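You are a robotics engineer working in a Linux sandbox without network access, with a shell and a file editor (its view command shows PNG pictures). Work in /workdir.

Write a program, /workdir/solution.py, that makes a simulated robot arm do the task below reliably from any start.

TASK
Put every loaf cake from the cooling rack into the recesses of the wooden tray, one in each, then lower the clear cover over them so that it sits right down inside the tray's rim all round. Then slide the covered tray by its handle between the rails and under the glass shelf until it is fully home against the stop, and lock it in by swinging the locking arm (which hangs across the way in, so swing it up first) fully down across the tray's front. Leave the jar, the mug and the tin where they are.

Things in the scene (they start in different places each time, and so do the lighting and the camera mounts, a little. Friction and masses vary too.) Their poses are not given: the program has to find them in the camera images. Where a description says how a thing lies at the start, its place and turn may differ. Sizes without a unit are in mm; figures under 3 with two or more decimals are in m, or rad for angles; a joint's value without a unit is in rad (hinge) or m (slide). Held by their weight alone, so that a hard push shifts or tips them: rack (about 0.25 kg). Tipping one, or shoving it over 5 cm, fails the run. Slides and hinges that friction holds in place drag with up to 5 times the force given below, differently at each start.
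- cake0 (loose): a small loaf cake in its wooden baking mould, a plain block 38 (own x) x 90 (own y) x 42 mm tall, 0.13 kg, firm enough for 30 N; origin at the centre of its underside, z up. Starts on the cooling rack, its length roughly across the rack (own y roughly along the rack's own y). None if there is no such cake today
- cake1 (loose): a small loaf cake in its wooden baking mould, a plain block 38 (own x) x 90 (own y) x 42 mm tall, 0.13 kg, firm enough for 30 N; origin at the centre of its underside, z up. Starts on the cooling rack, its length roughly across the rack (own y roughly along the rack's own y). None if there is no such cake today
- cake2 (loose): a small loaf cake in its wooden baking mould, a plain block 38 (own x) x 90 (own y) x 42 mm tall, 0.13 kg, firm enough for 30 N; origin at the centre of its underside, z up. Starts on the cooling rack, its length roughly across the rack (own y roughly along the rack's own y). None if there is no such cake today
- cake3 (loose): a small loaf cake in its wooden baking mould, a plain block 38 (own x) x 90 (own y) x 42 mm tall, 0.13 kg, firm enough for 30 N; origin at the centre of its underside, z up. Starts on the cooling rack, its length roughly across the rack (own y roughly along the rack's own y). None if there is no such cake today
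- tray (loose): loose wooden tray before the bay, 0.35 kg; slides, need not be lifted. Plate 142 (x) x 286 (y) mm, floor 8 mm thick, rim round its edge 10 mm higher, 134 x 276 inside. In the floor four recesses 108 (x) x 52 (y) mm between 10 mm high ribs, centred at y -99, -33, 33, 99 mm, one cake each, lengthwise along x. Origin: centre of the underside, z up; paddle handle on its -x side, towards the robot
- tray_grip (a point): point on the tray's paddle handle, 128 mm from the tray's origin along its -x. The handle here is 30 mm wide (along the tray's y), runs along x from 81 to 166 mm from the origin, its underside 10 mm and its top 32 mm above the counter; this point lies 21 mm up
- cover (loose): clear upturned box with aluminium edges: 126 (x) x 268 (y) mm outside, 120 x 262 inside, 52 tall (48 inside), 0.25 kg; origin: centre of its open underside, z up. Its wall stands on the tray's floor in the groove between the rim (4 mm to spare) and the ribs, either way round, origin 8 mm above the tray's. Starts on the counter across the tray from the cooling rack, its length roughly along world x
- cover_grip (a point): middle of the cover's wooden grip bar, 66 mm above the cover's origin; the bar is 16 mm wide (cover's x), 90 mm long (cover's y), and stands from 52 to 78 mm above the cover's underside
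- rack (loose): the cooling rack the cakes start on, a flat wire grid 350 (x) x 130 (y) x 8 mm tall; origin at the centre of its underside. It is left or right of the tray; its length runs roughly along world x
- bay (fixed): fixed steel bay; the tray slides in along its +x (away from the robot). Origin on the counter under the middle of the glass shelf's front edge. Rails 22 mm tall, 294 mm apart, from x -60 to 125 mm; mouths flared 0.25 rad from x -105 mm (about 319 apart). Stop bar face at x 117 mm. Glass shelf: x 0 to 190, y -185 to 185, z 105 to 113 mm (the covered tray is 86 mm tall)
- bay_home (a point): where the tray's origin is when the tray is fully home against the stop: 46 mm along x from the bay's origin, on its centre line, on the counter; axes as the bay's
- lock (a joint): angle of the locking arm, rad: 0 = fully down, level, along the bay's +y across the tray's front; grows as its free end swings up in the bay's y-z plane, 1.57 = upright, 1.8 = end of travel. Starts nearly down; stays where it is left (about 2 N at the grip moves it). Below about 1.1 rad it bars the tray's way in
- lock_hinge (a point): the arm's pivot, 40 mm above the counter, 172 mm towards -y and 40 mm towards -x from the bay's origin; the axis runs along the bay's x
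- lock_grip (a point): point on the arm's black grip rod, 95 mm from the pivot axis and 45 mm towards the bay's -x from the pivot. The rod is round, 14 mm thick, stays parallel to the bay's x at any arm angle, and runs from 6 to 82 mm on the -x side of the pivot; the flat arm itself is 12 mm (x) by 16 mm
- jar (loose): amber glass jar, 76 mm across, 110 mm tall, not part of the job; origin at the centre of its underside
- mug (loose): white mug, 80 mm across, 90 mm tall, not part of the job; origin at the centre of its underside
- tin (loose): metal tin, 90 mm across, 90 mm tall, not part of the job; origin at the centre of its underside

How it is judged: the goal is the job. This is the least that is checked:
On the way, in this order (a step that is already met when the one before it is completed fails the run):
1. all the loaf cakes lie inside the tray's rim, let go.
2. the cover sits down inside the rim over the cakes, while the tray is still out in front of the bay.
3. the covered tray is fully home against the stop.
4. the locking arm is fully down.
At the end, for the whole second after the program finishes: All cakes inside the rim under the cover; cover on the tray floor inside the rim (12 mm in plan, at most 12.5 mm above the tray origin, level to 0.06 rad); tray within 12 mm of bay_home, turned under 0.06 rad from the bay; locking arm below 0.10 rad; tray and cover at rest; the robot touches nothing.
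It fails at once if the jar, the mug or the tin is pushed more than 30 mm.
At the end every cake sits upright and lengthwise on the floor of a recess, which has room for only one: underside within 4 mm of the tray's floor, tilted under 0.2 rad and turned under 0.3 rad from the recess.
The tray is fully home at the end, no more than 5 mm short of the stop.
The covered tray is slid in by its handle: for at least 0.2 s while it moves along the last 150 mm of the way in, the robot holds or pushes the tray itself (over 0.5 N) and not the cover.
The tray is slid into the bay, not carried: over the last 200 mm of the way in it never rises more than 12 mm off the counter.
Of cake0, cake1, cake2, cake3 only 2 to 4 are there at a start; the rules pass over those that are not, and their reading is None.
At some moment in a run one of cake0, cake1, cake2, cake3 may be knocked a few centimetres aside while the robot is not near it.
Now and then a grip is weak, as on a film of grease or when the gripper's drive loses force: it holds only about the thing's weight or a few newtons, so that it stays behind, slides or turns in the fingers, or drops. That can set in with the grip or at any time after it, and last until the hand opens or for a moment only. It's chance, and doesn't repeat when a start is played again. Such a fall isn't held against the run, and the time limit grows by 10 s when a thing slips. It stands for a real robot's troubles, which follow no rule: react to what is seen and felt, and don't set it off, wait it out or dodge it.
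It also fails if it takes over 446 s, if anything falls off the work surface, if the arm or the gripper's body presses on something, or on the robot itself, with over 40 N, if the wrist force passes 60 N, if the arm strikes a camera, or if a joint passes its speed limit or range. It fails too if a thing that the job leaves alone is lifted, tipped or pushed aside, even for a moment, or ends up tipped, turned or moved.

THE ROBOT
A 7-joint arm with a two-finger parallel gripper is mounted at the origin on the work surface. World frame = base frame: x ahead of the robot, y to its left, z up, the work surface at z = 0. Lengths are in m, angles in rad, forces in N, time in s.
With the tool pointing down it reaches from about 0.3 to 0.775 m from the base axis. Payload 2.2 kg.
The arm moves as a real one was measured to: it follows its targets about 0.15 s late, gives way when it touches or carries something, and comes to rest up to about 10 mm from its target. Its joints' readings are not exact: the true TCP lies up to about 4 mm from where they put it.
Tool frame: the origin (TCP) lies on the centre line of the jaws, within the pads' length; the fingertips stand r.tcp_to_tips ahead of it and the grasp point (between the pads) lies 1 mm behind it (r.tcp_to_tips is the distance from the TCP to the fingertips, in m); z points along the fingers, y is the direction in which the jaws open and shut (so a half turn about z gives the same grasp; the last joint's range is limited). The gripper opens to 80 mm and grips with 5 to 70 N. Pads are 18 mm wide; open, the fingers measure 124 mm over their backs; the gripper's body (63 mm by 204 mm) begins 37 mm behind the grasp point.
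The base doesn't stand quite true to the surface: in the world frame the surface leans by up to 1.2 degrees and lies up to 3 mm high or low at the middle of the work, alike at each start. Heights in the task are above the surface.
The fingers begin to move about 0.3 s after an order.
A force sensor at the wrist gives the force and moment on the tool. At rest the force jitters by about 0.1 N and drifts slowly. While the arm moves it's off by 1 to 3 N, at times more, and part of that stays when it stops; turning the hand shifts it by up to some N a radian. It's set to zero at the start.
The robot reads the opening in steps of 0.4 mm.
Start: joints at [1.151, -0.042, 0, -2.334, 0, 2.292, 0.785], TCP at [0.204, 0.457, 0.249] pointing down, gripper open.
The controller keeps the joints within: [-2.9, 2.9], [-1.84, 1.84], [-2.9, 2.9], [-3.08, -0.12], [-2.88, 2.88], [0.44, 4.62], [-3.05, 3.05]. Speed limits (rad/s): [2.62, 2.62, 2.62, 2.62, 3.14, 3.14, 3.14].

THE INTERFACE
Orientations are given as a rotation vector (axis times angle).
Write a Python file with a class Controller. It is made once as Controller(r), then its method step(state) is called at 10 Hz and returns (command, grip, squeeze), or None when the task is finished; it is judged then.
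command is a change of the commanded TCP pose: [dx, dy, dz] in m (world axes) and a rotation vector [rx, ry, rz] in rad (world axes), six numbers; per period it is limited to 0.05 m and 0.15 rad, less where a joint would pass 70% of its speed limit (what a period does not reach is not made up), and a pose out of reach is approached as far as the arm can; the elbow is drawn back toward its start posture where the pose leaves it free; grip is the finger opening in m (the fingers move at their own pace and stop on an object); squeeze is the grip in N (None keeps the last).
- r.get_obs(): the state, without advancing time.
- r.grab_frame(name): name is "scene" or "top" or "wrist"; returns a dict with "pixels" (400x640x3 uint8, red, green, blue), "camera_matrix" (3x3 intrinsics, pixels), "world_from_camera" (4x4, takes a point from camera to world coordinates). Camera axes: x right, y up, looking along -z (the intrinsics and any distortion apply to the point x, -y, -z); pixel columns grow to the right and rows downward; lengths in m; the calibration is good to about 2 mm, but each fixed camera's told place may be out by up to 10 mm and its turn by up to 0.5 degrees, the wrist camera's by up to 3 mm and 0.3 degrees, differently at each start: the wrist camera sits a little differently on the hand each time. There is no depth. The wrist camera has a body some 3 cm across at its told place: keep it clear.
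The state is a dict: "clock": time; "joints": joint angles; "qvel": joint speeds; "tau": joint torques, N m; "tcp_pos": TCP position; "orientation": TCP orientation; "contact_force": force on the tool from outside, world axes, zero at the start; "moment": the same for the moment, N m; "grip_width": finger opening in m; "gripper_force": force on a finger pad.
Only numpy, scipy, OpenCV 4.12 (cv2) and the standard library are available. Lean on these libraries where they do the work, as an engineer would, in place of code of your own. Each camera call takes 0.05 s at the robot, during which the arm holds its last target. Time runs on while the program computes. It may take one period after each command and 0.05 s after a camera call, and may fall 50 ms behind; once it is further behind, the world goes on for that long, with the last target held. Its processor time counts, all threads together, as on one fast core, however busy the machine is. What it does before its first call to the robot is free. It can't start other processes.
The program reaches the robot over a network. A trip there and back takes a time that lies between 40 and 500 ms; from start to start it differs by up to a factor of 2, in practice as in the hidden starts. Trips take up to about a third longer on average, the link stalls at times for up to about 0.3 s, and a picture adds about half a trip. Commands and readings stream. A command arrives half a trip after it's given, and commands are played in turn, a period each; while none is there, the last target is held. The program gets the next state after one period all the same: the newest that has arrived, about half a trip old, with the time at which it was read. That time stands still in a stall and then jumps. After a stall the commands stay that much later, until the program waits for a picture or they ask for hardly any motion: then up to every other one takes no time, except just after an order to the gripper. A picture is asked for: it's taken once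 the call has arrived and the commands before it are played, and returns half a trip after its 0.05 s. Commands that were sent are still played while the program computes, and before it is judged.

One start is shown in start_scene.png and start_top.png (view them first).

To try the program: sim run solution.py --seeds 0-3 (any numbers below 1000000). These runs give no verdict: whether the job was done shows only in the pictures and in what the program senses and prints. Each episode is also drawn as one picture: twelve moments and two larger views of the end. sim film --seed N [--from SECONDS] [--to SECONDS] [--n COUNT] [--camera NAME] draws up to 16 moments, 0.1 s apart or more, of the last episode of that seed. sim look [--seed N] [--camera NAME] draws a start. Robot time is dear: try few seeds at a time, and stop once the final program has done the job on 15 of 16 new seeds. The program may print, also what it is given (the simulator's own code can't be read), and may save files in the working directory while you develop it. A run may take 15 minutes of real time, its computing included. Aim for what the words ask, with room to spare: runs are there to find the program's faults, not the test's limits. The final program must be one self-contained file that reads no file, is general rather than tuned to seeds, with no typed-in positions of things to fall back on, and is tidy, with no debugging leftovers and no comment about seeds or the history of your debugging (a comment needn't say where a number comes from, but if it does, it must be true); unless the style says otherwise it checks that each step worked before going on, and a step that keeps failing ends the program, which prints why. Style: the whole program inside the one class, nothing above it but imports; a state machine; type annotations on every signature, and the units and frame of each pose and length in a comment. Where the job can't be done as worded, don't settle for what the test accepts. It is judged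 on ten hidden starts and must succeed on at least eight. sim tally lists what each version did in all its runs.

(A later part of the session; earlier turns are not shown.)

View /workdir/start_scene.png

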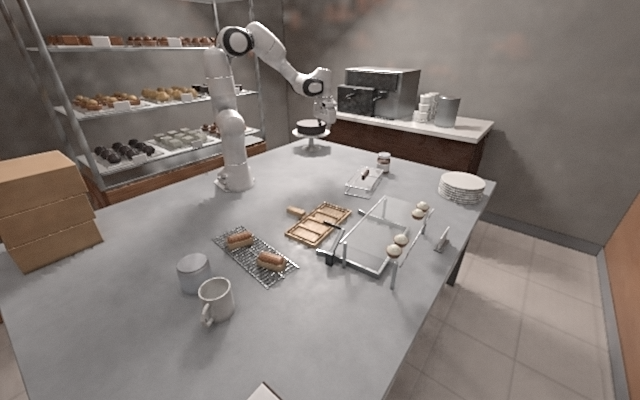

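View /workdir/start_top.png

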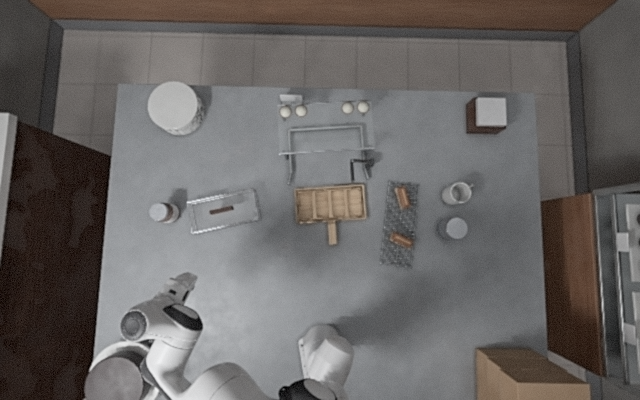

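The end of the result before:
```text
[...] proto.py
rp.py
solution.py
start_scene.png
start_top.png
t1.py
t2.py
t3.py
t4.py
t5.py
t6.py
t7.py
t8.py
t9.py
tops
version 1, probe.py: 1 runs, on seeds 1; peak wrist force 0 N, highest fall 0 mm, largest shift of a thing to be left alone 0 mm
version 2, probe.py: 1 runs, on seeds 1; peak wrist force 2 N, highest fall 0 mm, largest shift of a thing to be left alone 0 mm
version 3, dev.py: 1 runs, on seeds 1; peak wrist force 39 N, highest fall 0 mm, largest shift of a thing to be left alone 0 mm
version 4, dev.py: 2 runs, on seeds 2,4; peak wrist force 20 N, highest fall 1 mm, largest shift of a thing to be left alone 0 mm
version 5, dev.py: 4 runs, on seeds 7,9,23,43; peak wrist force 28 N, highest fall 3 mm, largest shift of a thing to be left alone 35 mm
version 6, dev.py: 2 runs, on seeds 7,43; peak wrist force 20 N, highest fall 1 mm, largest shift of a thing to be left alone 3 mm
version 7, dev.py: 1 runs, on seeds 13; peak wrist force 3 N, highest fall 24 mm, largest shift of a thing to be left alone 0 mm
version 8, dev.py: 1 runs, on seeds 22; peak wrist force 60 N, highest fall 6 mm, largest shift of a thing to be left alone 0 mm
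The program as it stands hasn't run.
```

```bash
cd /workdir && cat -n solution.py | sed -n 261,300p;  cat -n solution.py | sed -n 519,760p
```

```bash
cd /workdir && cat -n solution.py | sed -n 760,1100p; cat inj.py
```

```text
   261	    def _place_cake(self) -> Generator[np.ndarray, None, State]:
   262	        index = self.cake_index
   263	        seat = self.tray @ self._pose(0.0, self._choose_recess(), self.FLOOR_Z)
   264	        try:
   265	            seat = yield from self._carry(seat, self.held_cake_parts, self.cake_block, self._obstacles(cake=index),
   266	                                          (0.032, 0.066, 0.11, 0.16))
   267	        finally:
   268	            self.cakes[index] = self._hand() @ self.in_hand
   269	        self.cakes[index] = seat
   270	        slant = self._vector(self.in_hand)[3] / 2   # a cake gripped aslant shares that with the hand, and rights itself
   271	        seat = seat @ self._pose(z=abs(slant) * self.CAKE_SIZE[1] / 2, roll=slant)
   272	        yield from self._move(self._pose(z=0.022) @ seat @ np.linalg.inv(self.in_hand), 0.15)
   273	        yield from self._wait(0.3)
   274	        self._fit_in_hand(self.held_cake_parts)
   275	        goal = seat @ np.linalg.inv(self.in_hand)
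   276	        yield from self._move(self._pose(z=0.018) @ goal, 0.1)
   277	        yield from self._settle(0.0018, 0.025)
   278	        yield from self._lower(goal, 0.003)
   279	        yield from self._release(0.011)
   280	        return self.State.CHECK_CAKES
   281	
   282	    def _check_cakes(self) -> Generator[np.ndarray, None, State]:
   283	        views = yield from self._look_twice(self._nearer_way_round(self.tray @ self._pose(z=0.18)), 0.035)
   284	        self.tray = self._search_tray(views[0], self.tray, 0.06)
   285	        self._fit_tray(views)
   286	        seen = self._find_cakes(views, self.tray)
   287	        if any(self._recess_of(cake) is not None and i not in seen for i, cake in enumerate(self.cakes)):
   288	            raise self.Setback("a cake is missing from its recess")
   289	        if self._recess_of(self.cakes[self.cake_index]) is None:
   290	            return self._retry("the last one moved does not sit in a recess", self.State.PICK_CAKE)
   291	        if any(self._recess_of(cake) is None for cake in self.cakes):
   292	            return self.State.PICK_CAKE
   293	        return self.State.PICK_COVER if self.lock > self.LOCK_CLEAR else self.State.SWING_LOCK
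   294	
   295	    def _swing_lock(self) -> Generator[np.ndarray, None, State]:
   296	        """Swings the locking arm by its rod: down if the tray is home, and otherwise up."""
   297	        def grip(angle: float, depth: float) -> np.ndarray:
   298	            """Hand pose with the rod lying depth behind the TCP; the camera keeps away from the shelf."""
   299	            _, y, z = self._apply(self._lock_frame(np.eye(4), angle), np.array([0.0, self.LOCK_RADIUS, 0.0]))   # bay frame
   300	            return self.bay @ self._pose(self.ROD_GRIP_X, y, z - depth, yaw=np.pi)
   519	    def _follow(self, poses: Sequence[np.ndarray], speed: float, turn_rate: float = TURN_RATE,
   520	                limit: float = np.inf) -> Generator[np.ndarray, None, bool]:
   521	        """Moves the hand through the poses; stops and returns True if the force changes by more than the limit."""
   522	        path = np.array([self.aim] + [self._vector(p) for p in poses])
   523	        legs = np.diff(path, axis=0)
   524	        times = np.maximum(np.linalg.norm(legs[:, :3], axis=1) / speed, np.linalg.norm(legs[:, 3:], axis=1) / turn_rate)
   525	        times = np.concatenate([[0.0], np.cumsum(times + 1e-6)])
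   526	        ramp = int(np.clip(speed * 20, 1, 7))   # periods spent speeding up, and slowing down
   527	        pace = np.convolve(np.ones(int(times[-1] / self.PERIOD) + 1), np.ones(ramp))
   528	        schedule = np.cumsum(pace) / pace.sum() * times[-1]
   529	        if np.isfinite(limit):      # keep watch until the readings have caught up
   530	            schedule = np.pad(schedule, (0, int(self.lag / self.PERIOD) + 1), mode="edge")
   531	        force = self.obs["contact_force"]
   532	        for time in schedule:
   533	            aim = np.array([np.interp(time, times, column) for column in path.T])
   534	            if speed > 0.1:     # friction pulls another way after a long move across the counter
   535	                self.trim *= np.exp(-np.linalg.norm((aim - self.aim)[:2]) / 0.06)
   536	            self.aim = aim
   537	            yield from self._command()
   538	            if np.linalg.norm(self.obs["contact_force"] - force) > limit:
   539	                self._relax()
   540	                yield from self._wait()
   541	                return True
   542	        return False
   543	
   544	    def _move(self, pose: np.ndarray, speed: float = 0.3, turn_rate: float = TURN_RATE,
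   545	              limit: float = np.inf) -> Generator[np.ndarray, None, bool]:
   546	        return (yield from self._follow([pose], speed, turn_rate, limit))
   547	
   548	    def _travel(self, pose: np.ndarray) -> Generator[np.ndarray, None, None]:
   549	        """Moves the empty hand to the pose, over the top of everything on the counter."""
   550	        here = self._pose(*self.aim)
   551	        way = [pose]
   552	        if self._distance(here, pose) > 0.03 or abs(self._vector(pose)[5] - self.aim[5]) > 0.3:
   553	            way = [self._above(p, max(p[2, 3], self.TRAVEL_HEIGHT)) for p in (here, pose)] + way
   554	        yield from self._follow(way, 0.3)
   555	
   556	    def _wait(self, duration: float | None = None) -> Generator[np.ndarray, None, None]:
   557	        """Holds the aim for the duration or, without one, until the readings show the arm at rest there."""
   558	        started = self.obs["clock"]
   559	        yield from self._command()
   560	        until = self.last_moved + self.lag if duration is None else started + duration
   561	        patience = 1.5 if duration is None else 0.0
   562	        while self.obs["clock"] < until + (patience if np.abs(self.obs["qvel"]).max() > 0.015 else 0.0):
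   563	            yield from self._command()
   564	
   565	    def _settle(self, tolerance: float, turn_tolerance: float, tries: int = 5) -> Generator[np.ndarray, None, None]:
   566	        """Trims the command until the hand rests within the tolerances of its aim."""
   567	        yield from self._wait()
   568	        for _ in range(tries):
   569	            error = self.aim - self._vector(self._hand())
   570	            if np.abs(error[:2]).max() < tolerance and abs(error[2]) < 0.003 and np.abs(error[3:]).max() < turn_tolerance:
   571	                return
   572	            self.trim += error
   573	            yield from self._wait()
   574	
   575	    def _relax(self) -> None:
   576	        """Brings the aim back to where the hand is, so that it no longer presses."""
   577	        self.aim = self._vector(self._hand())
   578	        self.trim *= 0.5
   579	
   580	    def _set_fingers(self, opening: float) -> Generator[np.ndarray, None, None]:
   581	        """Orders the opening and waits until the fingers have stopped."""
   582	        self.opening = opening
   583	        yield from self._wait(self.lag)
   584	        width = np.inf
   585	        while abs(self.obs["grip_width"] - width) > 0.0005:
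   586	            width = self.obs["grip_width"]
   587	            yield from self._wait(0.15)
   588	
   589	    # ------------------------------------------------------------------ planning
   590	
   591	    def _recess_of(self, cake: np.ndarray) -> float | None:
   592	        """The y (tray frame) of the recess on whose floor the cake sits, if there is one."""
   593	        top = cake @ self._pose(z=self.CAKE_SIZE[2])    # the best measured place on it; resting on a rib lifts it over 3 mm
   594	        x, y, z, roll, pitch, yaw = self._vector(np.linalg.inv(self.tray) @ top)
   595	        recess = min(self.RECESS_Y, key=lambda centre: abs(centre - y))
   596	        seated = (abs(x) < 0.012 and abs(y - recess) < 0.010 and abs(z - self.FLOOR_Z - self.CAKE_SIZE[2]) < 0.0025
   597	                  and abs(roll) < 0.2 and abs(pitch) < 0.09 and abs(np.sin(yaw)) < 0.22)
   598	        return recess if seated else None
   599	
   600	    def _choose_recess(self) -> float:
   601	        """The y (tray frame) of a free recess: the far ones first, so that no cake is carried over another."""
   602	        from_counter = np.linalg.inv(self.tray)
   603	        others = [cake for i, cake in enumerate(self.cakes) if i != self.cake_index]
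   604	        points = np.vstack([self._apply(from_counter @ cake, self.cake_cloud) for cake in others])
   605	        points = points[np.abs(points[:, 0]) < 0.05]
   606	        free = [y for y in self.RECESS_Y if not np.any(np.abs(points[:, 1] - y) < 0.03)]
   607	        if not free:
   608	            raise self.Setback("no recess is free")
   609	        cake_y = (from_counter @ self.cakes[self.cake_index])[1, 3]
   610	        more_to_come = any(self._recess_of(cake) is None for cake in others)
   611	        return (max if more_to_come and abs(cake_y) > 0.14 else min)(free, key=lambda y: abs(y - cake_y))
   612	
   613	    def _plan_grip(self, index: int, cake: np.ndarray) -> Grip:
   614	        """The grip on the cake, were it at this pose, that keeps best clear of its neighbours."""
   615	        obstacles = self._obstacles(cake=index)
   616	        obstacles = obstacles[np.linalg.norm(obstacles - cake[:3, 3], axis=1) < 0.2]
   617	        lean = self._vector(cake)[3]
   618	        slants = [0.0] + [roll - lean for roll in (0.0, -0.13, 0.13, -0.26, 0.26) if 0.06 < abs(roll - lean) < 0.3]
   619	        grips = []
   620	        for yaw, shift, slant, gap in itertools.product((0.0, np.pi), (0.0, -0.012, 0.012, -0.024, -0.036), slants, (0.02, 0.01)):
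   621	            # The shift is along the hand's x, and mostly that way which leaves the cake in the camera's sight.
   622	            pose = cake @ self._pose(z=self.CAKE_GRIP_Z, roll=slant) @ self._pose(yaw=yaw) @ self._pose(shift)
   623	            if self._can_turn_to(pose):
   624	                opening = self.CAKE_SIZE[1] + gap + 0.02 * abs(slant)
   625	                room = self._clearance(pose, self._hand_blocks(opening), obstacles)
   626	                cost = (300 * max(0.007 - room, 0.0) + 15 * abs(shift) + 3 * abs(slant) + 20 * (0.02 - gap)
   627	                        + 0.03 * abs(self._vector(pose)[5] - self.aim[5]))
   628	                grips.append(self.Grip(pose, opening, room < 0.002, cost))
   629	        return min(grips, key=lambda grip: (grip.cramped, grip.cost))
   630	
   631	    def _plan_nudge(self, index: int) -> tuple[np.ndarray, np.ndarray, np.ndarray]:
   632	        """The hand's poses at the start and the end of the push that best frees the cake, and the cake's pose after it."""
   633	        cake = self._above(self.cakes[index], max(self.cakes[index][2, 3], self.RACK_TOP))
   634	        obstacles = self._obstacles(cake=index)
   635	        block = self._bounds(self.cake_block)[None]
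   636	        least_room = min(self._clearance(cake, block, obstacles), 0.003) - 0.003
   637	        pushes = []
   638	        for quarter, length in itertools.product(range(4), (0.025, 0.04, 0.06)):
   639	            way = self._pose(yaw=quarter * np.pi / 2)   # cake frame, x along the push
   640	            moved = cake @ self._pose(*length * way[:2, 0])
   641	            if self._clearance(moved, block, obstacles) < least_room:
   642	                continue
   643	            cost = self._plan_grip(index, moved).cost + 10 * length
   644	            for turn in range(4):
   645	                touch = -self.CAKE_SIZE[quarter % 2] / 2 - (0.010, 0.015)[turn % 2]     # less half the shut fingers
   646	                start, end = (cake @ way @ self._pose(touch + x, 0.0, 0.024, yaw=turn * np.pi / 2) for x in (-0.008, length))
   647	                room = min(self._clearance(pose, self._hand_blocks(0.0), obstacles) for pose in (start, end))
   648	                if room > 0.002 and self._can_turn_to(start) and self._can_turn_to(end):
   649	                    effort = 100 * max(0.01 - room, 0.0) + 0.03 * abs(self._vector(start)[5] - self.aim[5])
   650	                    pushes.append((cost + effort, start, end, moved))
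   651	        if not pushes:
   652	            raise self.Setback("it is hemmed in on all sides")
   653	        return min(pushes, key=lambda push: push[0])[1:]
   654	
   655	    def _obstacles(self, cake: int | None = None, cover: bool = True) -> np.ndarray:
   656	        """Points on everything on the counter but the given cake and, if so told, the cover."""
   657	        things = [(self.tray, self.tray_cloud), (self.bay, self.bay_cloud),
   658	                  (self._lock_frame(self.bay, self.lock), self.lock_cloud)]
   659	        things += [(pose, self.cake_cloud) for i, pose in enumerate(self.cakes) if i != cake]
   660	        things += [(self.cover, self.cover_cloud)] * cover
   661	        return np.vstack([self._apply(pose, cloud) for pose, cloud in things] + self.bystanders)
   662	
   663	    def _hand_blocks(self, opening: float) -> np.ndarray:
   664	        """Lower and upper corners (hand frame) of boxes round the fingers, the body, the wrist and the camera."""
   665	        y, tips, camera = opening / 2, self.robot.tcp_to_tips, self.mount[:3, 3]
   666	        return np.array([[(-0.010, y, -tips), (0.010, y + 0.015, 0.012)],
   667	                         [(-0.011, y, 0.012), (0.011, y + 0.022, 0.038)],
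   668	                         [(-0.010, -y - 0.015, -tips), (0.010, -y, 0.012)],
   669	                         [(-0.011, -y - 0.022, 0.012), (0.011, -y, 0.038)],
   670	                         [(-0.032, -0.102, 0.038), (0.032, 0.102, 0.13)],
   671	                         [(-0.06, -0.06, 0.11), (0.06, 0.06, 0.25)],
   672	                         [camera - 0.02, camera + 0.02]])
   673	
   674	    def _clearance(self, hand: np.ndarray, blocks: np.ndarray, points: np.ndarray) -> float:
   675	        """Least gap between the points and boxes that move with the hand; negative for an overlap."""
   676	        local = self._apply(np.linalg.inv(hand), points).T.astype(np.float32)
   677	        low, high = blocks.astype(np.float32).transpose(1, 0, 2)[..., None]
   678	        return float(np.maximum(low - local, local - high).max(axis=1).min(initial=np.inf))
   679	
   680	    def _can_turn_to(self, hand: np.ndarray) -> bool:
   681	        return abs(self._vector(hand)[5] - np.arctan2(hand[1, 3], hand[0, 3]) - self.MID_TURN) < self.MAX_TURN
   682	
   683	    def _nearer_way_round(self, hand: np.ndarray) -> np.ndarray:
   684	        """The hand pose, or that half a turn about z from it, whichever the wrist gets to sooner."""
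   685	        options = filter(self._can_turn_to, (hand, hand @ self._pose(yaw=np.pi)))
   686	        return min(options, key=lambda pose: abs(self._vector(pose)[5] - self.aim[5]))
   687	
   688	    def _cover_is_over_tray(self) -> bool:
   689	        points = self._apply(np.linalg.inv(self.tray) @ self.cover, self.cover_cloud)   # tray frame
   690	        return bool(np.any(np.all(np.abs(points[:, :2]) < (0.069, 0.141), axis=1)))
   691	
   692	    def _tray_is_home(self) -> bool:
   693	        x, y, _, _, _, yaw = self._vector(np.linalg.inv(self.bay) @ self.tray)
   694	        return x > self.HOME_X - 0.003 and abs(y) < 0.008 and abs(yaw) < 0.04
   695	
   696	    # ------------------------------------------------------------------ finding things
   697	
   698	    def _search_tray(self, view: View, near: np.ndarray, span: float) -> np.ndarray:
   699	        """The tray's rough pose, within the span of the given place."""
   700	        grid = self._grid(near, span + 0.18, 0.003)
   701	        score, yaw = self._match_patch(self._plan_view(view, "warm", grid, self.RIM_Z), grid, (0.071, 0.143), 0.02,
   702	                                       np.arange(-0.6, 0.6, 0.03))
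   703	        pose, strength = self._peaks(score, yaw, grid, self._within(grid, near, span), 1)[0]
   704	        if strength < 8:
   705	            raise self.Setback("the tray is not to be seen")
   706	        return pose
   707	
   708	    def _fit_tray(self, views: Sequence[View], lean: float = 1e-5) -> None:
   709	        """Measures the tray's pose; lean is how far the counter may yet be from level."""
   710	        spread = np.array([0.01, 0.01, 0.0003 + lean / 2, lean, lean, 0.05])
   711	        pose, fit = self._fit_pose(views, self._flat(self.tray), self.tray_parts, spread)
   712	        if fit.matched[:len(views)].mean() < 0.4:
   713	            raise self.Setback("the tray's outline does not fit the picture")
   714	        self.tray = pose
   715	
   716	    def _fit_mount(self, views: Sequence[View]) -> None:
   717	        """Fits the wrist camera's mount along with the tray's pose, and lays the counter frame through the tray."""
   718	        rim, cue = self.tray_parts[0]
   719	
   720	        def nudge(values: np.ndarray) -> np.ndarray:
   721	            """Camera frame. Turning the hand about z shows neither the camera's height on it nor its yaw."""
   722	            x, y, roll, pitch = values[6:]
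   723	            return np.linalg.inv(self.mount) @ self._pose(x, y, 0.0, roll, pitch) @ self.mount
   724	
   725	        def outlines(values: np.ndarray) -> list[np.ndarray]:
   726	            points = self._apply(self.tray @ self._pose(*values[:6]), rim)
   727	            return [self._project(view, points, nudge(values)) for view in views]
   728	
   729	        spread = np.array([0.01, 0.01, 0.005, 0.02, 0.02, 0.05, 0.002, 0.002, 0.002, 0.002])
   730	        fit = self._fit(outlines, [(view, cue) for view in views], spread)
   731	        if fit.matched.min() < 0.5:
   732	            raise self.Setback("the views of the tray disagree")
   733	        self.mount_fix = self.mount_fix @ nudge(fit.values)
   734	        tray = self.tray @ self._pose(*fit.values[:6])
   735	        self.tray = self._flat(tray)
   736	        lean = tray @ np.linalg.inv(self.tray)
   737	        self.aim = self._vector(np.linalg.inv(lean) @ self._pose(*self.aim))
   738	        self.ground = self.ground @ lean
   739	
   740	    def _find_bay(self, views: Sequence[View]) -> None:
   741	        """Finds the bay by the tops of its rails, beyond the tray, and the locking arm on it."""
   742	        near = self.tray @ self._pose(-self.LINE_UP_X)
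   743	        grid = self._grid(near, 0.26, 0.0015)
   744	        edges = sum(self._edge_field(self._plan_view(view, "grey", grid, self.rails[0][0, 2]), 2.0) for view in views)
   745	        yaws = self._vector(self.tray)[5] + np.arange(-0.3, 0.3, 0.015)
   746	        scores = np.array([self._match_edges(edges, grid, [self._apply(self._pose(yaw=yaw), rail) for rail in self.rails])
   747	                           for yaw in yaws])
   748	        self.bay, _ = self._peaks(scores.max(axis=0), yaws[scores.argmax(axis=0)], grid, self._within(grid, near, 0.07), 1)[0]
   749	        self._fit_lock(views, bay_too=True)
   750	
   751	    def _fit_lock(self, views: Sequence[View], bay_too: bool = False) -> None:
   752	        """Measures the locking arm's angle by its dark rod and, if so told, refines the bay's pose with it."""
   753	        rails = self.rails if bay_too else []
   754	
   755	        def outlines(values: np.ndarray) -> list[np.ndarray]:
   756	            bay = self.bay @ self._pose(*values[:6])
   757	            parts = [self._apply(self._lock_frame(bay, self.lock + values[6]), self.rod)]
   758	            return [self._project(view, points) for points in parts + [self._apply(bay, rail) for rail in rails] for view in views]
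   759	
   760	        def contrast(angle: float) -> float:
```

```text
   760	        def contrast(angle: float) -> float:
   761	            rod = self._apply(self._lock_frame(self.bay, angle), self.rod)
   762	            return sum(self._outline_contrast(view, rod, "dark") for view in views)
   763	
   764	        self.lock = max(np.arange(-0.05, 1.85, 0.015), key=contrast)
   765	        spread = np.array([0.005, 0.005, 0.0003, 1e-5, 1e-5, 0.02, 0.1] if bay_too else [0.001, 0.0005, 1e-5, 1e-5, 1e-5, 0.002, 0.1])
   766	        fit = self._fit(outlines, [(view, cue) for cue in ["dark"] + ["any"] * len(rails) for view in views], spread, (4, 3, 2.5))
   767	        if fit.matched[:len(views)].max() < 0.5 or (bay_too and fit.matched.mean() < 0.4):
   768	            raise self.Setback("the bay and its locking arm do not fit the picture")
   769	        self.lock += fit.values[6]
   770	        if bay_too:
   771	            self.bay = self.bay @ self._pose(*fit.values[:6])
   772	
   773	    def _cake_patches(self, view: View, cue: str, grid: np.ndarray, allowed: np.ndarray,
   774	                      count: int) -> list[tuple[np.ndarray, float]]:
   775	        """Rough poses and strengths of the patches that look most like a loaf in the cue."""
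   776	        plan = self._plan_view(view, cue, grid, self.RACK_TOP + self.CAKE_SIZE[2] - 0.006)
   777	        score, yaw = self._match_patch(plan, grid, (0.042, 0.017), 0.012, np.arange(0.0, np.pi, 0.08))
   778	        peaks = self._peaks(score, yaw, grid, allowed, count, (0.065, 0.034))
   779	        return [(self._above(pose, self.RACK_TOP), strength) for pose, strength in peaks]
   780	
   781	    def _take_stock(self, view: View) -> None:
   782	        """Finds the cakes, the cover and the three round things in the top camera's view."""
   783	        grid = self._grid(self.tray, 0.8, 0.003)[170:340]
   784	        radius = np.linalg.norm(grid, axis=2)
   785	        aside = np.abs(grid[..., 1] - self.tray[1, 3]) > 0.17
   786	        reachable = aside & (radius > 0.3) & (radius < 0.8) & (grid[..., 0] > 0.25)
   787	        patches = self._cake_patches(view, "warm", grid, reachable, 4)
   788	        side = np.sign(patches[0][0][1, 3] - self.tray[1, 3])
   789	        cakes = [pose for pose, strength in patches
   790	                 if strength > 0.55 * patches[0][1] and np.sign(pose[1, 3] - self.tray[1, 3]) == side]
   791	        if len(cakes) < 2:
   792	            raise self.Setback("fewer than two cakes are to be seen")
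   793	        self.cakes = cakes
   794	
   795	        edges = self._edge_field(self._plan_view(view, "grey", grid, 0.095), 1.0)
   796	        score = np.max([self._match_edges(edges, grid, [self._circle(r, 0.0)]) for r in (0.038, 0.041, 0.045)], axis=0)
   797	        free = aside & (radius > 0.35) & (radius < 0.92)
   798	        for cake in cakes:
   799	            free &= ~self._within(grid, cake, 0.08)
   800	        peaks = self._peaks(score, 0 * score, grid, free, 4, (0.08, 0.08))      # a round shadow may pass for one
   801	        rounds = [pose for pose, strength in peaks if strength > 0.85 * peaks[2][1]]
   802	        warm = self._plan_view(view, "warm", grid, 0.07) / (self._plan_view(view, "grey", grid, 0.07) + 1)
   803	        jar = max(rounds, key=lambda pose: warm[self._within(grid, pose, 0.05)].max())
   804	        self.bystanders = [self._apply(pose, self.jar_cloud if pose is jar else self.can_cloud) for pose in rounds]
   805	
   806	        across = reachable & (np.sign(grid[..., 1] - self.tray[1, 3]) != side)
   807	        for pose in rounds:
   808	            across &= ~self._within(grid, pose, 0.08)
   809	        plan = self._plan_view(view, "red", grid, 0.075) + 0.3 * self._plan_view(view, "dark", grid, 0.075)
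   810	        bars = self._peaks(*self._match_patch(plan, grid, (0.045, 0.008), 0.014, np.arange(0.0, np.pi, 0.05)),
   811	                           grid, across, 4, (0.06, 0.03))
   812	        edges = self._edge_field(self._plan_view(view, "grey", grid, 0.045), 2.0)
   813	        lid = self.cover_parts[1][0][[0, 1, 3, 2]]
   814	
   815	        def likeness(bar: tuple[np.ndarray, float]) -> float:
   816	            """A bar's strength, weighted by how well the cover's edges show round it."""
   817	            outline = self._match_edges(edges, grid, [lid @ bar[0][:3, :3].T])
   818	            return bar[1] * outline[self._within(grid, bar[0], 0.012)].max()
   819	
   820	        self.cover = self.cover_start = max(bars, key=likeness)[0]
   821	
   822	    def _recount_cakes(self, view: View) -> None:
   823	        """Finds again, in the top camera's view, the cakes that are not where they were thought to be."""
   824	        grid = self._grid(self.tray, 0.8, 0.003)[140:340]
   825	        radius = np.linalg.norm(grid, axis=2)
   826	        allowed = (radius > 0.28) & (radius < 0.8) & ~self._within(grid, self.cover, 0.04)
   827	        for cloud in self.bystanders:
   828	            allowed &= ~self._within(grid, self._pose(*cloud.mean(axis=0)), 0.055)
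   829	        found = [pose for pose, _ in self._cake_patches(view, "red", grid, allowed, len(self.cakes))]
   830	        gaps = np.array([[self._distance(old, new) for new in found] for old in self.cakes])
   831	        for i, j in zip(*linear_sum_assignment(np.sqrt(gaps))):
   832	            if gaps[i, j] > 0.015:
   833	                self.cakes[i] = found[j]
   834	
   835	    def _find_cakes(self, views: Sequence[View], near: np.ndarray) -> set[int]:
   836	        """Measures the cakes that are in full view round the given place; returns which they are."""
   837	        grid = self._grid(near, 0.22, 0.002)
   838	        patches = self._cake_patches(views[0], "red", grid, self._within(grid, near, 0.17), len(self.cakes))
   839	        fits = [self._fit_cake(views, pose) for pose, strength in patches if strength > 6]
   840	        found = [pose for pose, seen in fits if seen]
   841	        if not found:
   842	            return set()
   843	        gaps = np.array([[self._distance(old, new) for new in found] for old in self.cakes])
   844	        rows, columns = linear_sum_assignment(np.sqrt(gaps))
   845	        for i, j in zip(rows, columns):
   846	            self.cakes[i] = found[j]
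   847	        return set(rows)
   848	
   849	    def _fit_cake(self, views: Sequence[View], guess: np.ndarray) -> tuple[np.ndarray, bool]:
   850	        """The pose of the cake near the guess, and whether it fits the pictures."""
   851	        pose, fit = self._fit_by_spine(views, guess, self.cake_parts)
   852	        stripe, loaf, _ = fit.matched.reshape(-1, len(views)).mean(axis=1)
   853	        return pose, bool(fit.visible[:len(views)].min() > 0.9 and stripe > 0.6 and loaf > 0.4)
   854	
   855	    def _fit_cover(self, views: Sequence[View]) -> None:
   856	        """Measures the pose of the cover, which may lean on the tray or the cakes after a fall."""
   857	        grid = self._grid(self.cover, 0.16, 0.002)
   858	        yaws = self._vector(self.cover)[5] + np.arange(-0.7, 0.7, 0.05)
   859	        guesses = []
   860	        for height in np.arange(0.0, 0.06, 0.01):      # the views agree on the bar only at its true height
   861	            plan = np.min([self._plan_view(view, "bar", grid, height + 0.072) for view in views], axis=0)
   862	            score, yaw = self._match_patch(plan, grid, (0.045, 0.008), 0.012, yaws)
   863	            pose, strength = self._peaks(score, yaw, grid, self._within(grid, self.cover, 0.1), 1)[0]
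   864	            guesses.append((strength, self._above(pose, height)))
   865	        pose, fit = self._fit_by_spine(views, max(guesses, key=lambda option: option[0])[1], self.cover_parts)
   866	        if fit.matched[:len(views)].mean() < 0.65:
   867	            raise self.Setback("the cover does not fit the pictures")
   868	        self.cover = pose
   869	
   870	    def _fit_in_hand(self, parts: Sequence[tuple[np.ndarray, str]]) -> None:
   871	        """Measures how the carried thing sits in the fingers, between which it can slide down and swing."""
   872	        view = self._picture()
   873	        hand = np.linalg.inv(self.ground) @ view.camera @ np.linalg.inv(self.mount)
   874	        parts = [(self._apply(self.in_hand, points), cue) for points, cue in parts]     # hand frame
   875	        pose, fit = self._fit_pose([view], hand, parts, np.array([0.0002, 0.001, 0.003, 0.005, 0.05, 0.01]))
   876	        if fit.matched[:2].mean() < 0.5:
   877	            raise self.Setback("it has turned in the fingers")
   878	        self.in_hand = np.linalg.inv(hand) @ pose @ self.in_hand
   879	
   880	    # ------------------------------------------------------------------ pictures
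   881	
   882	    def _look(self, pose: np.ndarray) -> Generator[np.ndarray, None, View]:
   883	        """Takes a wrist picture from the hand pose, or from near it while a state keeps failing."""
   884	        failures = self.failures[self.state]
   885	        aside = self._pose(y=0.02 * (-1) ** failures, z=0.008 * failures) if failures else np.eye(4)    # hand frame
   886	        self.opening = self.FULL_OPENING
   887	        yield from self._travel(pose @ aside)
   888	        yield from self._wait(0.3)
   889	        return self._picture()
   890	
   891	    def _look_twice(self, pose: np.ndarray, side: float) -> Generator[np.ndarray, None, list[View]]:
   892	        """Takes a wrist picture from so far to either side of the hand pose, the nearer first."""
   893	        stands = sorted((pose @ self._pose(y=y) for y in (-side, side)), key=lambda p: self._distance(p, self._pose(*self.aim)))
   894	        return [(yield from self._look(stands[0])), (yield from self._look(stands[1]))]
   895	
   896	    def _picture(self) -> View:
   897	        frame = self.robot.grab_frame("wrist")
   898	        self.obs = self.robot.get_obs()
   899	        return self._view(frame, True)
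   900	
   901	    def _view(self, frame: dict[str, Any], on_wrist: bool) -> View:
   902	        """Splits a picture into cues, each of which is high on some part that is looked for."""
   903	        red, green, blue = cv2.split(self._balanced(frame["pixels"]))
   904	        grey = 0.3 * red + 0.59 * green + 0.11 * blue
   905	        redness = 2.5 * (red - green - self.wood_hue.get(on_wrist, 0.75) * (green - blue))    # nil on wood and steel
   906	        metal = grey - 2 * (red - blue)
   907	        cues = {"grey": grey, "dark": -grey, "warm": red - blue, "red": redness, "bar": redness - 0.7 * (grey - 120),
   908	                "metal": metal, "not metal": -metal}
   909	        view = self.View(frame["camera_matrix"], frame["world_from_camera"], cues, on_wrist)
   910	        if on_wrist:
   911	            hand = np.linalg.inv(self.ground) @ view.camera @ np.linalg.inv(self.mount)
   912	            hidden = np.zeros(grey.shape, np.uint8)
   913	            for low, high in self._hand_blocks(self.obs["grip_width"])[:4]:
   914	                corners = self._project(view, self._apply(hand, self._box(*zip(low, high))))
   915	                cv2.fillConvexPoly(hidden, cv2.convexHull(corners.astype(np.int32)), 1)
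   916	            hidden = cv2.dilate(hidden, np.ones((13, 13), np.uint8)) > 0
   917	            for image in cues.values():
   918	                image[hidden] = np.nan
   919	        return view
   920	
   921	    @staticmethod
   922	    def _balanced(pixels: np.ndarray) -> np.ndarray:
   923	        """The picture scaled so that its colourless parts are a neutral grey of level 120."""
   924	        sample = pixels[::4, ::4].reshape(-1, 3).astype(np.float32) + 1
   925	        warmth = np.abs(np.log(sample[:, 0] / sample[:, 2]))
   926	        neutral = sample[(warmth <= max(0.15, np.quantile(warmth, 0.1)))]
   927	        tint = np.median(neutral / neutral.mean(axis=1, keepdims=True), axis=0)
   928	        return (pixels * (120 / (tint * np.median(sample)))).astype(np.float32)
   929	
   930	    def _learn_wood(self, frame: dict[str, Any], on_wrist: bool, tray: np.ndarray) -> None:
   931	        """Notes the hue of the empty tray in this camera."""
   932	        points = self._apply(tray, self.tray_cloud * (0.7, 0.7, 1.0))
   933	        height, width, _ = frame["pixels"].shape
   934	        columns, rows = np.clip(self._project(self._view(frame, on_wrist), points), 0, (width - 1, height - 1)).astype(int).T
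   935	        red, green, blue = np.median(self._balanced(frame["pixels"])[rows, columns], axis=0)
   936	        self.wood_hue[on_wrist] = float((red - green) / max(green - blue, 1.0))
   937	
   938	    def _project(self, view: View, points: np.ndarray, nudge: np.ndarray = np.eye(4)) -> np.ndarray:
   939	        """Pixels of points in the counter frame; nudge is a further turn and shift of the camera, in its own frame."""
   940	        camera = np.linalg.inv(self.ground) @ view.camera
   941	        camera = camera @ self.mount_fix @ nudge if view.on_wrist else self.top_fix @ camera
   942	        local = (points - camera[:3, 3]) @ camera[:3, :3] * (1, -1, -1)
   943	        return (local / np.maximum(local[..., 2:], 0.01))[..., :2] * np.diag(view.intrinsics)[:2] + view.intrinsics[:2, 2]
   944	
   945	    # ------------------------------------------------------------------ rough search, in plan
   946	
   947	    @staticmethod
   948	    def _grid(centre: np.ndarray, span: float, pitch: float) -> np.ndarray:
   949	        """x and y of a square grid on the counter that reaches the span from the pose; x grows down its rows."""
   950	        steps = np.arange(-span, span, pitch)
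   951	        return np.stack(np.meshgrid(steps, steps, indexing="ij"), axis=2) + centre[:2, 3]
   952	
   953	    @staticmethod
   954	    def _within(grid: np.ndarray, centre: np.ndarray, radius: float) -> np.ndarray:
   955	        return np.linalg.norm(grid - centre[:2, 3], axis=2) < radius
   956	
   957	    def _plan_view(self, view: View, cue: str, grid: np.ndarray, height: float) -> np.ndarray:
   958	        """A cue as it falls on the grid, laid at the height; NaN where it is out of sight."""
   959	        pixels = self._project(view, np.dstack([grid, np.full(grid.shape[:2], height)]))
   960	        return cv2.remap(view.cues[cue], pixels.astype(np.float32), None, cv2.INTER_LINEAR, borderValue=np.nan)
   961	
   962	    @staticmethod
   963	    def _match_patch(plan: np.ndarray, grid: np.ndarray, half: tuple[float, float], band: float,
   964	                     yaws: np.ndarray) -> tuple[np.ndarray, np.ndarray]:
   965	        """How far a rectangle of the half sides stands out from a band round it, at each place, and at which yaw."""
   966	        pitch = grid[1, 0, 0] - grid[0, 0, 0]
   967	        size = int((np.hypot(*half) + band) / pitch) + 2
   968	        x, y = np.mgrid[-size:size + 1, -size:size + 1] * pitch
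   969	        plan = np.nan_to_num(plan)
   970	        scores = []
   971	        for yaw in yaws:
   972	            outside = np.maximum(np.abs(x * np.cos(yaw) + y * np.sin(yaw)) - half[0],
   973	                                 np.abs(y * np.cos(yaw) - x * np.sin(yaw)) - half[1])
   974	            patch = np.clip(0.5 - outside / pitch, 0, 1)
   975	            rim = np.clip(0.5 - (outside - band) / pitch, 0, 1) - patch
   976	            scores.append(cv2.filter2D(plan, -1, (patch / patch.sum() - rim / rim.sum()).astype(np.float32)))
   977	        return np.max(scores, axis=0), yaws[np.argmax(scores, axis=0)]
   978	
   979	    @staticmethod
   980	    def _edge_field(plan: np.ndarray, noise: float) -> np.ndarray:
   981	        """Complex image whose angle is twice the gradient's, and whose size nears 1 for gradients above the noise."""
   982	        along_x, along_y = np.gradient(cv2.GaussianBlur(plan, (0, 0), 0.9))
   983	        gradient = np.nan_to_num(along_x + 1j * along_y)
   984	        return gradient ** 2 / (np.abs(gradient) ** 2 + noise ** 2)
   985	
   986	    @staticmethod
   987	    def _match_edges(field: np.ndarray, grid: np.ndarray, polygons: Sequence[np.ndarray]) -> np.ndarray:
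   988	        """How well the polygons' sides lie along edges, with their origin at each place of the grid."""
   989	        pitch = grid[1, 0, 0] - grid[0, 0, 0]
   990	        size = int(np.abs(np.vstack(polygons)[:, :2]).max() / pitch) + 2
   991	        kernel = np.zeros((2 * size + 1, 2 * size + 1), np.complex64)
   992	        for polygon in polygons:
   993	            for a, b in zip(polygon[:, :2] / pitch, np.roll(polygon[:, :2], 1, axis=0) / pitch):
   994	                cells = np.round(np.linspace(a, b, int(np.linalg.norm(b - a)) + 1)).astype(int) + size
   995	                kernel[tuple(cells.T)] = -np.exp(2j * np.arctan2(*(b - a)[::-1]))
   996	        kernel /= np.abs(kernel).sum()
   997	        return sum(cv2.filter2D(part(field).astype(np.float32), -1, part(kernel).copy()) for part in (np.real, np.imag))
   998	
   999	    def _peaks(self, score: np.ndarray, yaw: np.ndarray, grid: np.ndarray, allowed: np.ndarray, count: int,
  1000	               spacing: tuple[float, float] = (0.0, 0.0)) -> list[tuple[np.ndarray, float]]:
  1001	        """Poses on the counter and scores of the best allowed places, the spacing apart along or across each other."""
  1002	        peaks = []
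  1003	        for _ in range(count):
  1004	            cell = np.unravel_index(np.where(allowed, score, -np.inf).argmax(), score.shape)
  1005	            pose = self._pose(*grid[cell], yaw=yaw[cell])
  1006	            peaks.append((pose, float(score[cell])))
  1007	            allowed = allowed & np.any(np.abs((grid - grid[cell]) @ pose[:2, :2]) > spacing, axis=2)
  1008	        return peaks
  1009	
  1010	    # ------------------------------------------------------------------ fine fit, of outlines to edges
  1011	
  1012	    def _fit_by_spine(self, views: Sequence[View], guess: np.ndarray,
  1013	                      parts: Sequence[tuple[np.ndarray, str]]) -> tuple[np.ndarray, Fit]:
  1014	        """Fits a thing's first part, a narrow one along its top; then finds the roll about it, and fits the whole."""
  1015	        guess, _ = self._fit_pose(views, guess, parts[:1], np.array([0.01, 0.01, 0.01, 0.005, 0.1, 0.1]))
  1016	        spine = self._pose(*parts[0][0].mean(axis=0))   # the thing's frame
  1017	
  1018	        def contrast(pose: np.ndarray) -> float:
  1019	            return sum(self._outline_contrast(view, self._apply(pose, points), cue) for points, cue in parts[1:] for view in views)
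  1020	
  1021	        guess = max((guess @ spine @ self._pose(roll=roll) @ np.linalg.inv(spine) for roll in np.linspace(-0.6, 0.6, 41)), key=contrast)
  1022	        return self._fit_pose(views, guess, parts, self.SMALL_SPREAD, (5, 3, 2.5))
  1023	
  1024	    def _fit_pose(self, views: Sequence[View], guess: np.ndarray, parts: Sequence[tuple[np.ndarray, str]],
  1025	                  spread: np.ndarray, reaches: Sequence[float] = (14, 8, 4, 2.5, 2.5)) -> tuple[np.ndarray, Fit]:
  1026	        """The pose of a thing made of convex parts; spread is a pose vector in its frame: how far off the guess may be."""
  1027	        def outlines(values: np.ndarray) -> list[np.ndarray]:
  1028	            pose = guess @ self._pose(*values)
  1029	            return [self._project(view, self._apply(pose, points)) for points, _ in parts for view in views]
  1030	
  1031	        fit = self._fit(outlines, [(view, cue) for _, cue in parts for view in views], spread, reaches)
  1032	        return guess @ self._pose(*fit.values), fit
  1033	
  1034	    def _fit(self, outlines: Callable[[np.ndarray], list[np.ndarray]], sources: Sequence[tuple[View, str]],
  1035	             spread: np.ndarray, reaches: Sequence[float] = (14, 8, 4, 2.5, 2.5)) -> Fit:
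  1036	        """Fits parameters, near nil within their spread, so that the convex hulls of outlines(parameters) lie on edges.
  1037	
  1038	        Each outline has its view and cue among the sources; edges are sought within each reach (pixels) in turn.
  1039	        """
  1040	        values = np.zeros(len(spread))
  1041	        for reach in reaches:
  1042	            samples = []
  1043	            for pixels, (view, cue) in zip(outlines(values), sources):
  1044	                weights, normals = self._hull_samples(pixels)
  1045	                shift, visible = self._nearest_edges(view, cue, weights @ pixels, normals, reach)
  1046	                samples.append((weights, normals, np.sum(weights @ pixels * normals, axis=1) + shift, visible))
  1047	
  1048	            def misses(trial: np.ndarray) -> list[np.ndarray]:
  1049	                return [np.sum(weights @ pixels * normals, axis=1) - edge
  1050	                        for pixels, (weights, normals, edge, _) in zip(outlines(trial), samples)]
  1051	
  1052	            def residuals(scaled: np.ndarray) -> np.ndarray:
  1053	                miss = np.nan_to_num(np.concatenate(misses(scaled * spread))) / max(reach / 4, 0.5)
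  1054	                return np.concatenate([0.7 * np.sign(miss) * np.sqrt(np.log1p(miss ** 2)), scaled])   # Cauchy loss
  1055	
  1056	            values = least_squares(residuals, values / spread, max_nfev=6).x * spread
  1057	        visible = [sample[3] for sample in samples]
  1058	        matched = [np.sum(np.abs(miss) < 1.2) / max(seen.sum(), 10) for miss, seen in zip(misses(values), visible)]
  1059	        return self.Fit(values, np.array(matched), np.array([seen.mean() for seen in visible]))
  1060	
  1061	    @staticmethod
  1062	    def _hull_samples(pixels: np.ndarray) -> tuple[np.ndarray, np.ndarray]:
  1063	        """Points about 3 pixels apart round the pixels' convex hull, as weights of the pixels, and the outward normals."""
  1064	        first = cv2.convexHull(pixels.astype(np.float32), returnPoints=False).ravel()
  1065	        second = np.roll(first, -1)
  1066	        sides = pixels[second] - pixels[first]
  1067	        lengths = np.linalg.norm(sides, axis=1) + 1e-9
  1068	        quotas = np.sqrt(lengths) * np.minimum(lengths / 6, 1)      # short sides fix the length, so they get more than their part
  1069	        ends = np.cumsum(quotas)
  1070	        along = np.linspace(0, ends[-1], int(np.clip(lengths.sum() / 3, 8, 600)) + 2)[1:-1]
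  1071	        side = np.searchsorted(ends, along)
  1072	        off_corners = np.maximum(1 - 4 / lengths, 0.3)
  1073	        share = (0.5 + ((ends[side] - along) / quotas[side] - 0.5) * off_corners[side])[:, None]
  1074	        corners = np.eye(len(pixels))
  1075	        normals = (sides / lengths[:, None])[side, ::-1] * (1, -1)
  1076	        return share * corners[first[side]] + (1 - share) * corners[second[side]], normals
  1077	
  1078	    @staticmethod
  1079	    def _edge_strength(view: View, cue: str, points: np.ndarray, normals: np.ndarray, shifts: np.ndarray) -> np.ndarray:
  1080	        """How steeply the cue falls outwards, at shifts (half a pixel apart) along each point's normal."""
  1081	        shifts = np.concatenate([[shifts[0] - 0.5], shifts, [shifts[-1] + 0.5]])
  1082	        lines = points[:, None] + shifts[:, None] * normals[:, None]
  1083	        tangents = (normals[:, ::-1] * (1, -1))[:, None]
  1084	
  1085	        def fall(name: str) -> np.ndarray:
  1086	            profile = np.mean([cv2.remap(view.cues[name], (lines + side * tangents).astype(np.float32), None,
  1087	                                         cv2.INTER_LINEAR, borderValue=np.nan) for side in (-1, 0, 1)], axis=0)
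  1088	            return profile[:, :-2] - profile[:, 2:]
  1089	
  1090	        if cue in ("grey", "dark"):
  1091	            return fall(cue)
  1092	        sharp = np.abs(fall("grey"))
  1093	        if cue == "any":
  1094	            return sharp
  1095	        return np.sqrt(np.maximum(fall(cue), 0) * (sharp + 4))     # colour is blurred, so brightness places the edge
  1096	
  1097	    def _nearest_edges(self, view: View, cue: str, points: np.ndarray, normals: np.ndarray,
  1098	                       reach: float) -> tuple[np.ndarray, np.ndarray]:
  1099	        """Pixels along each normal to the best edge within reach (NaN for none), and which points are in sight."""
  1100	        shifts = np.arange(-reach, reach + 0.25, 0.5)

_Dev = Controller
class Controller(_Dev):
    PLAN = __PLAN__
    def step(s,st):
        if not hasattr(s,'todo'): s.todo=list(s.PLAN); s.until=-1; s.t0=None
        o=super().step(st)
        if o is None: return o
        if s.held_width is None: s.t0=None; s.until=-1
        elif s.t0 is None: s.t0=st['clock']
        if s.todo and s.held_width is not None and s.until<0:
            cur,kind,val,dur,extra=s.todo[0]
            p=np.linalg.inv(s.tray)@s._pose(*s.aim)
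            if s.cur==cur and ((kind=='y' and abs(p[1,3])<val) or (kind=='t' and st['clock']-s.t0>val)):
                s.todo.pop(0); s.until=st['clock']+dur; s.w=s.held_width+extra; print('INJECT %.1f'%st['clock'],cur,kind,val)
        if st['clock']<s.until: return o[0],s.w,o[2]
        return o
```

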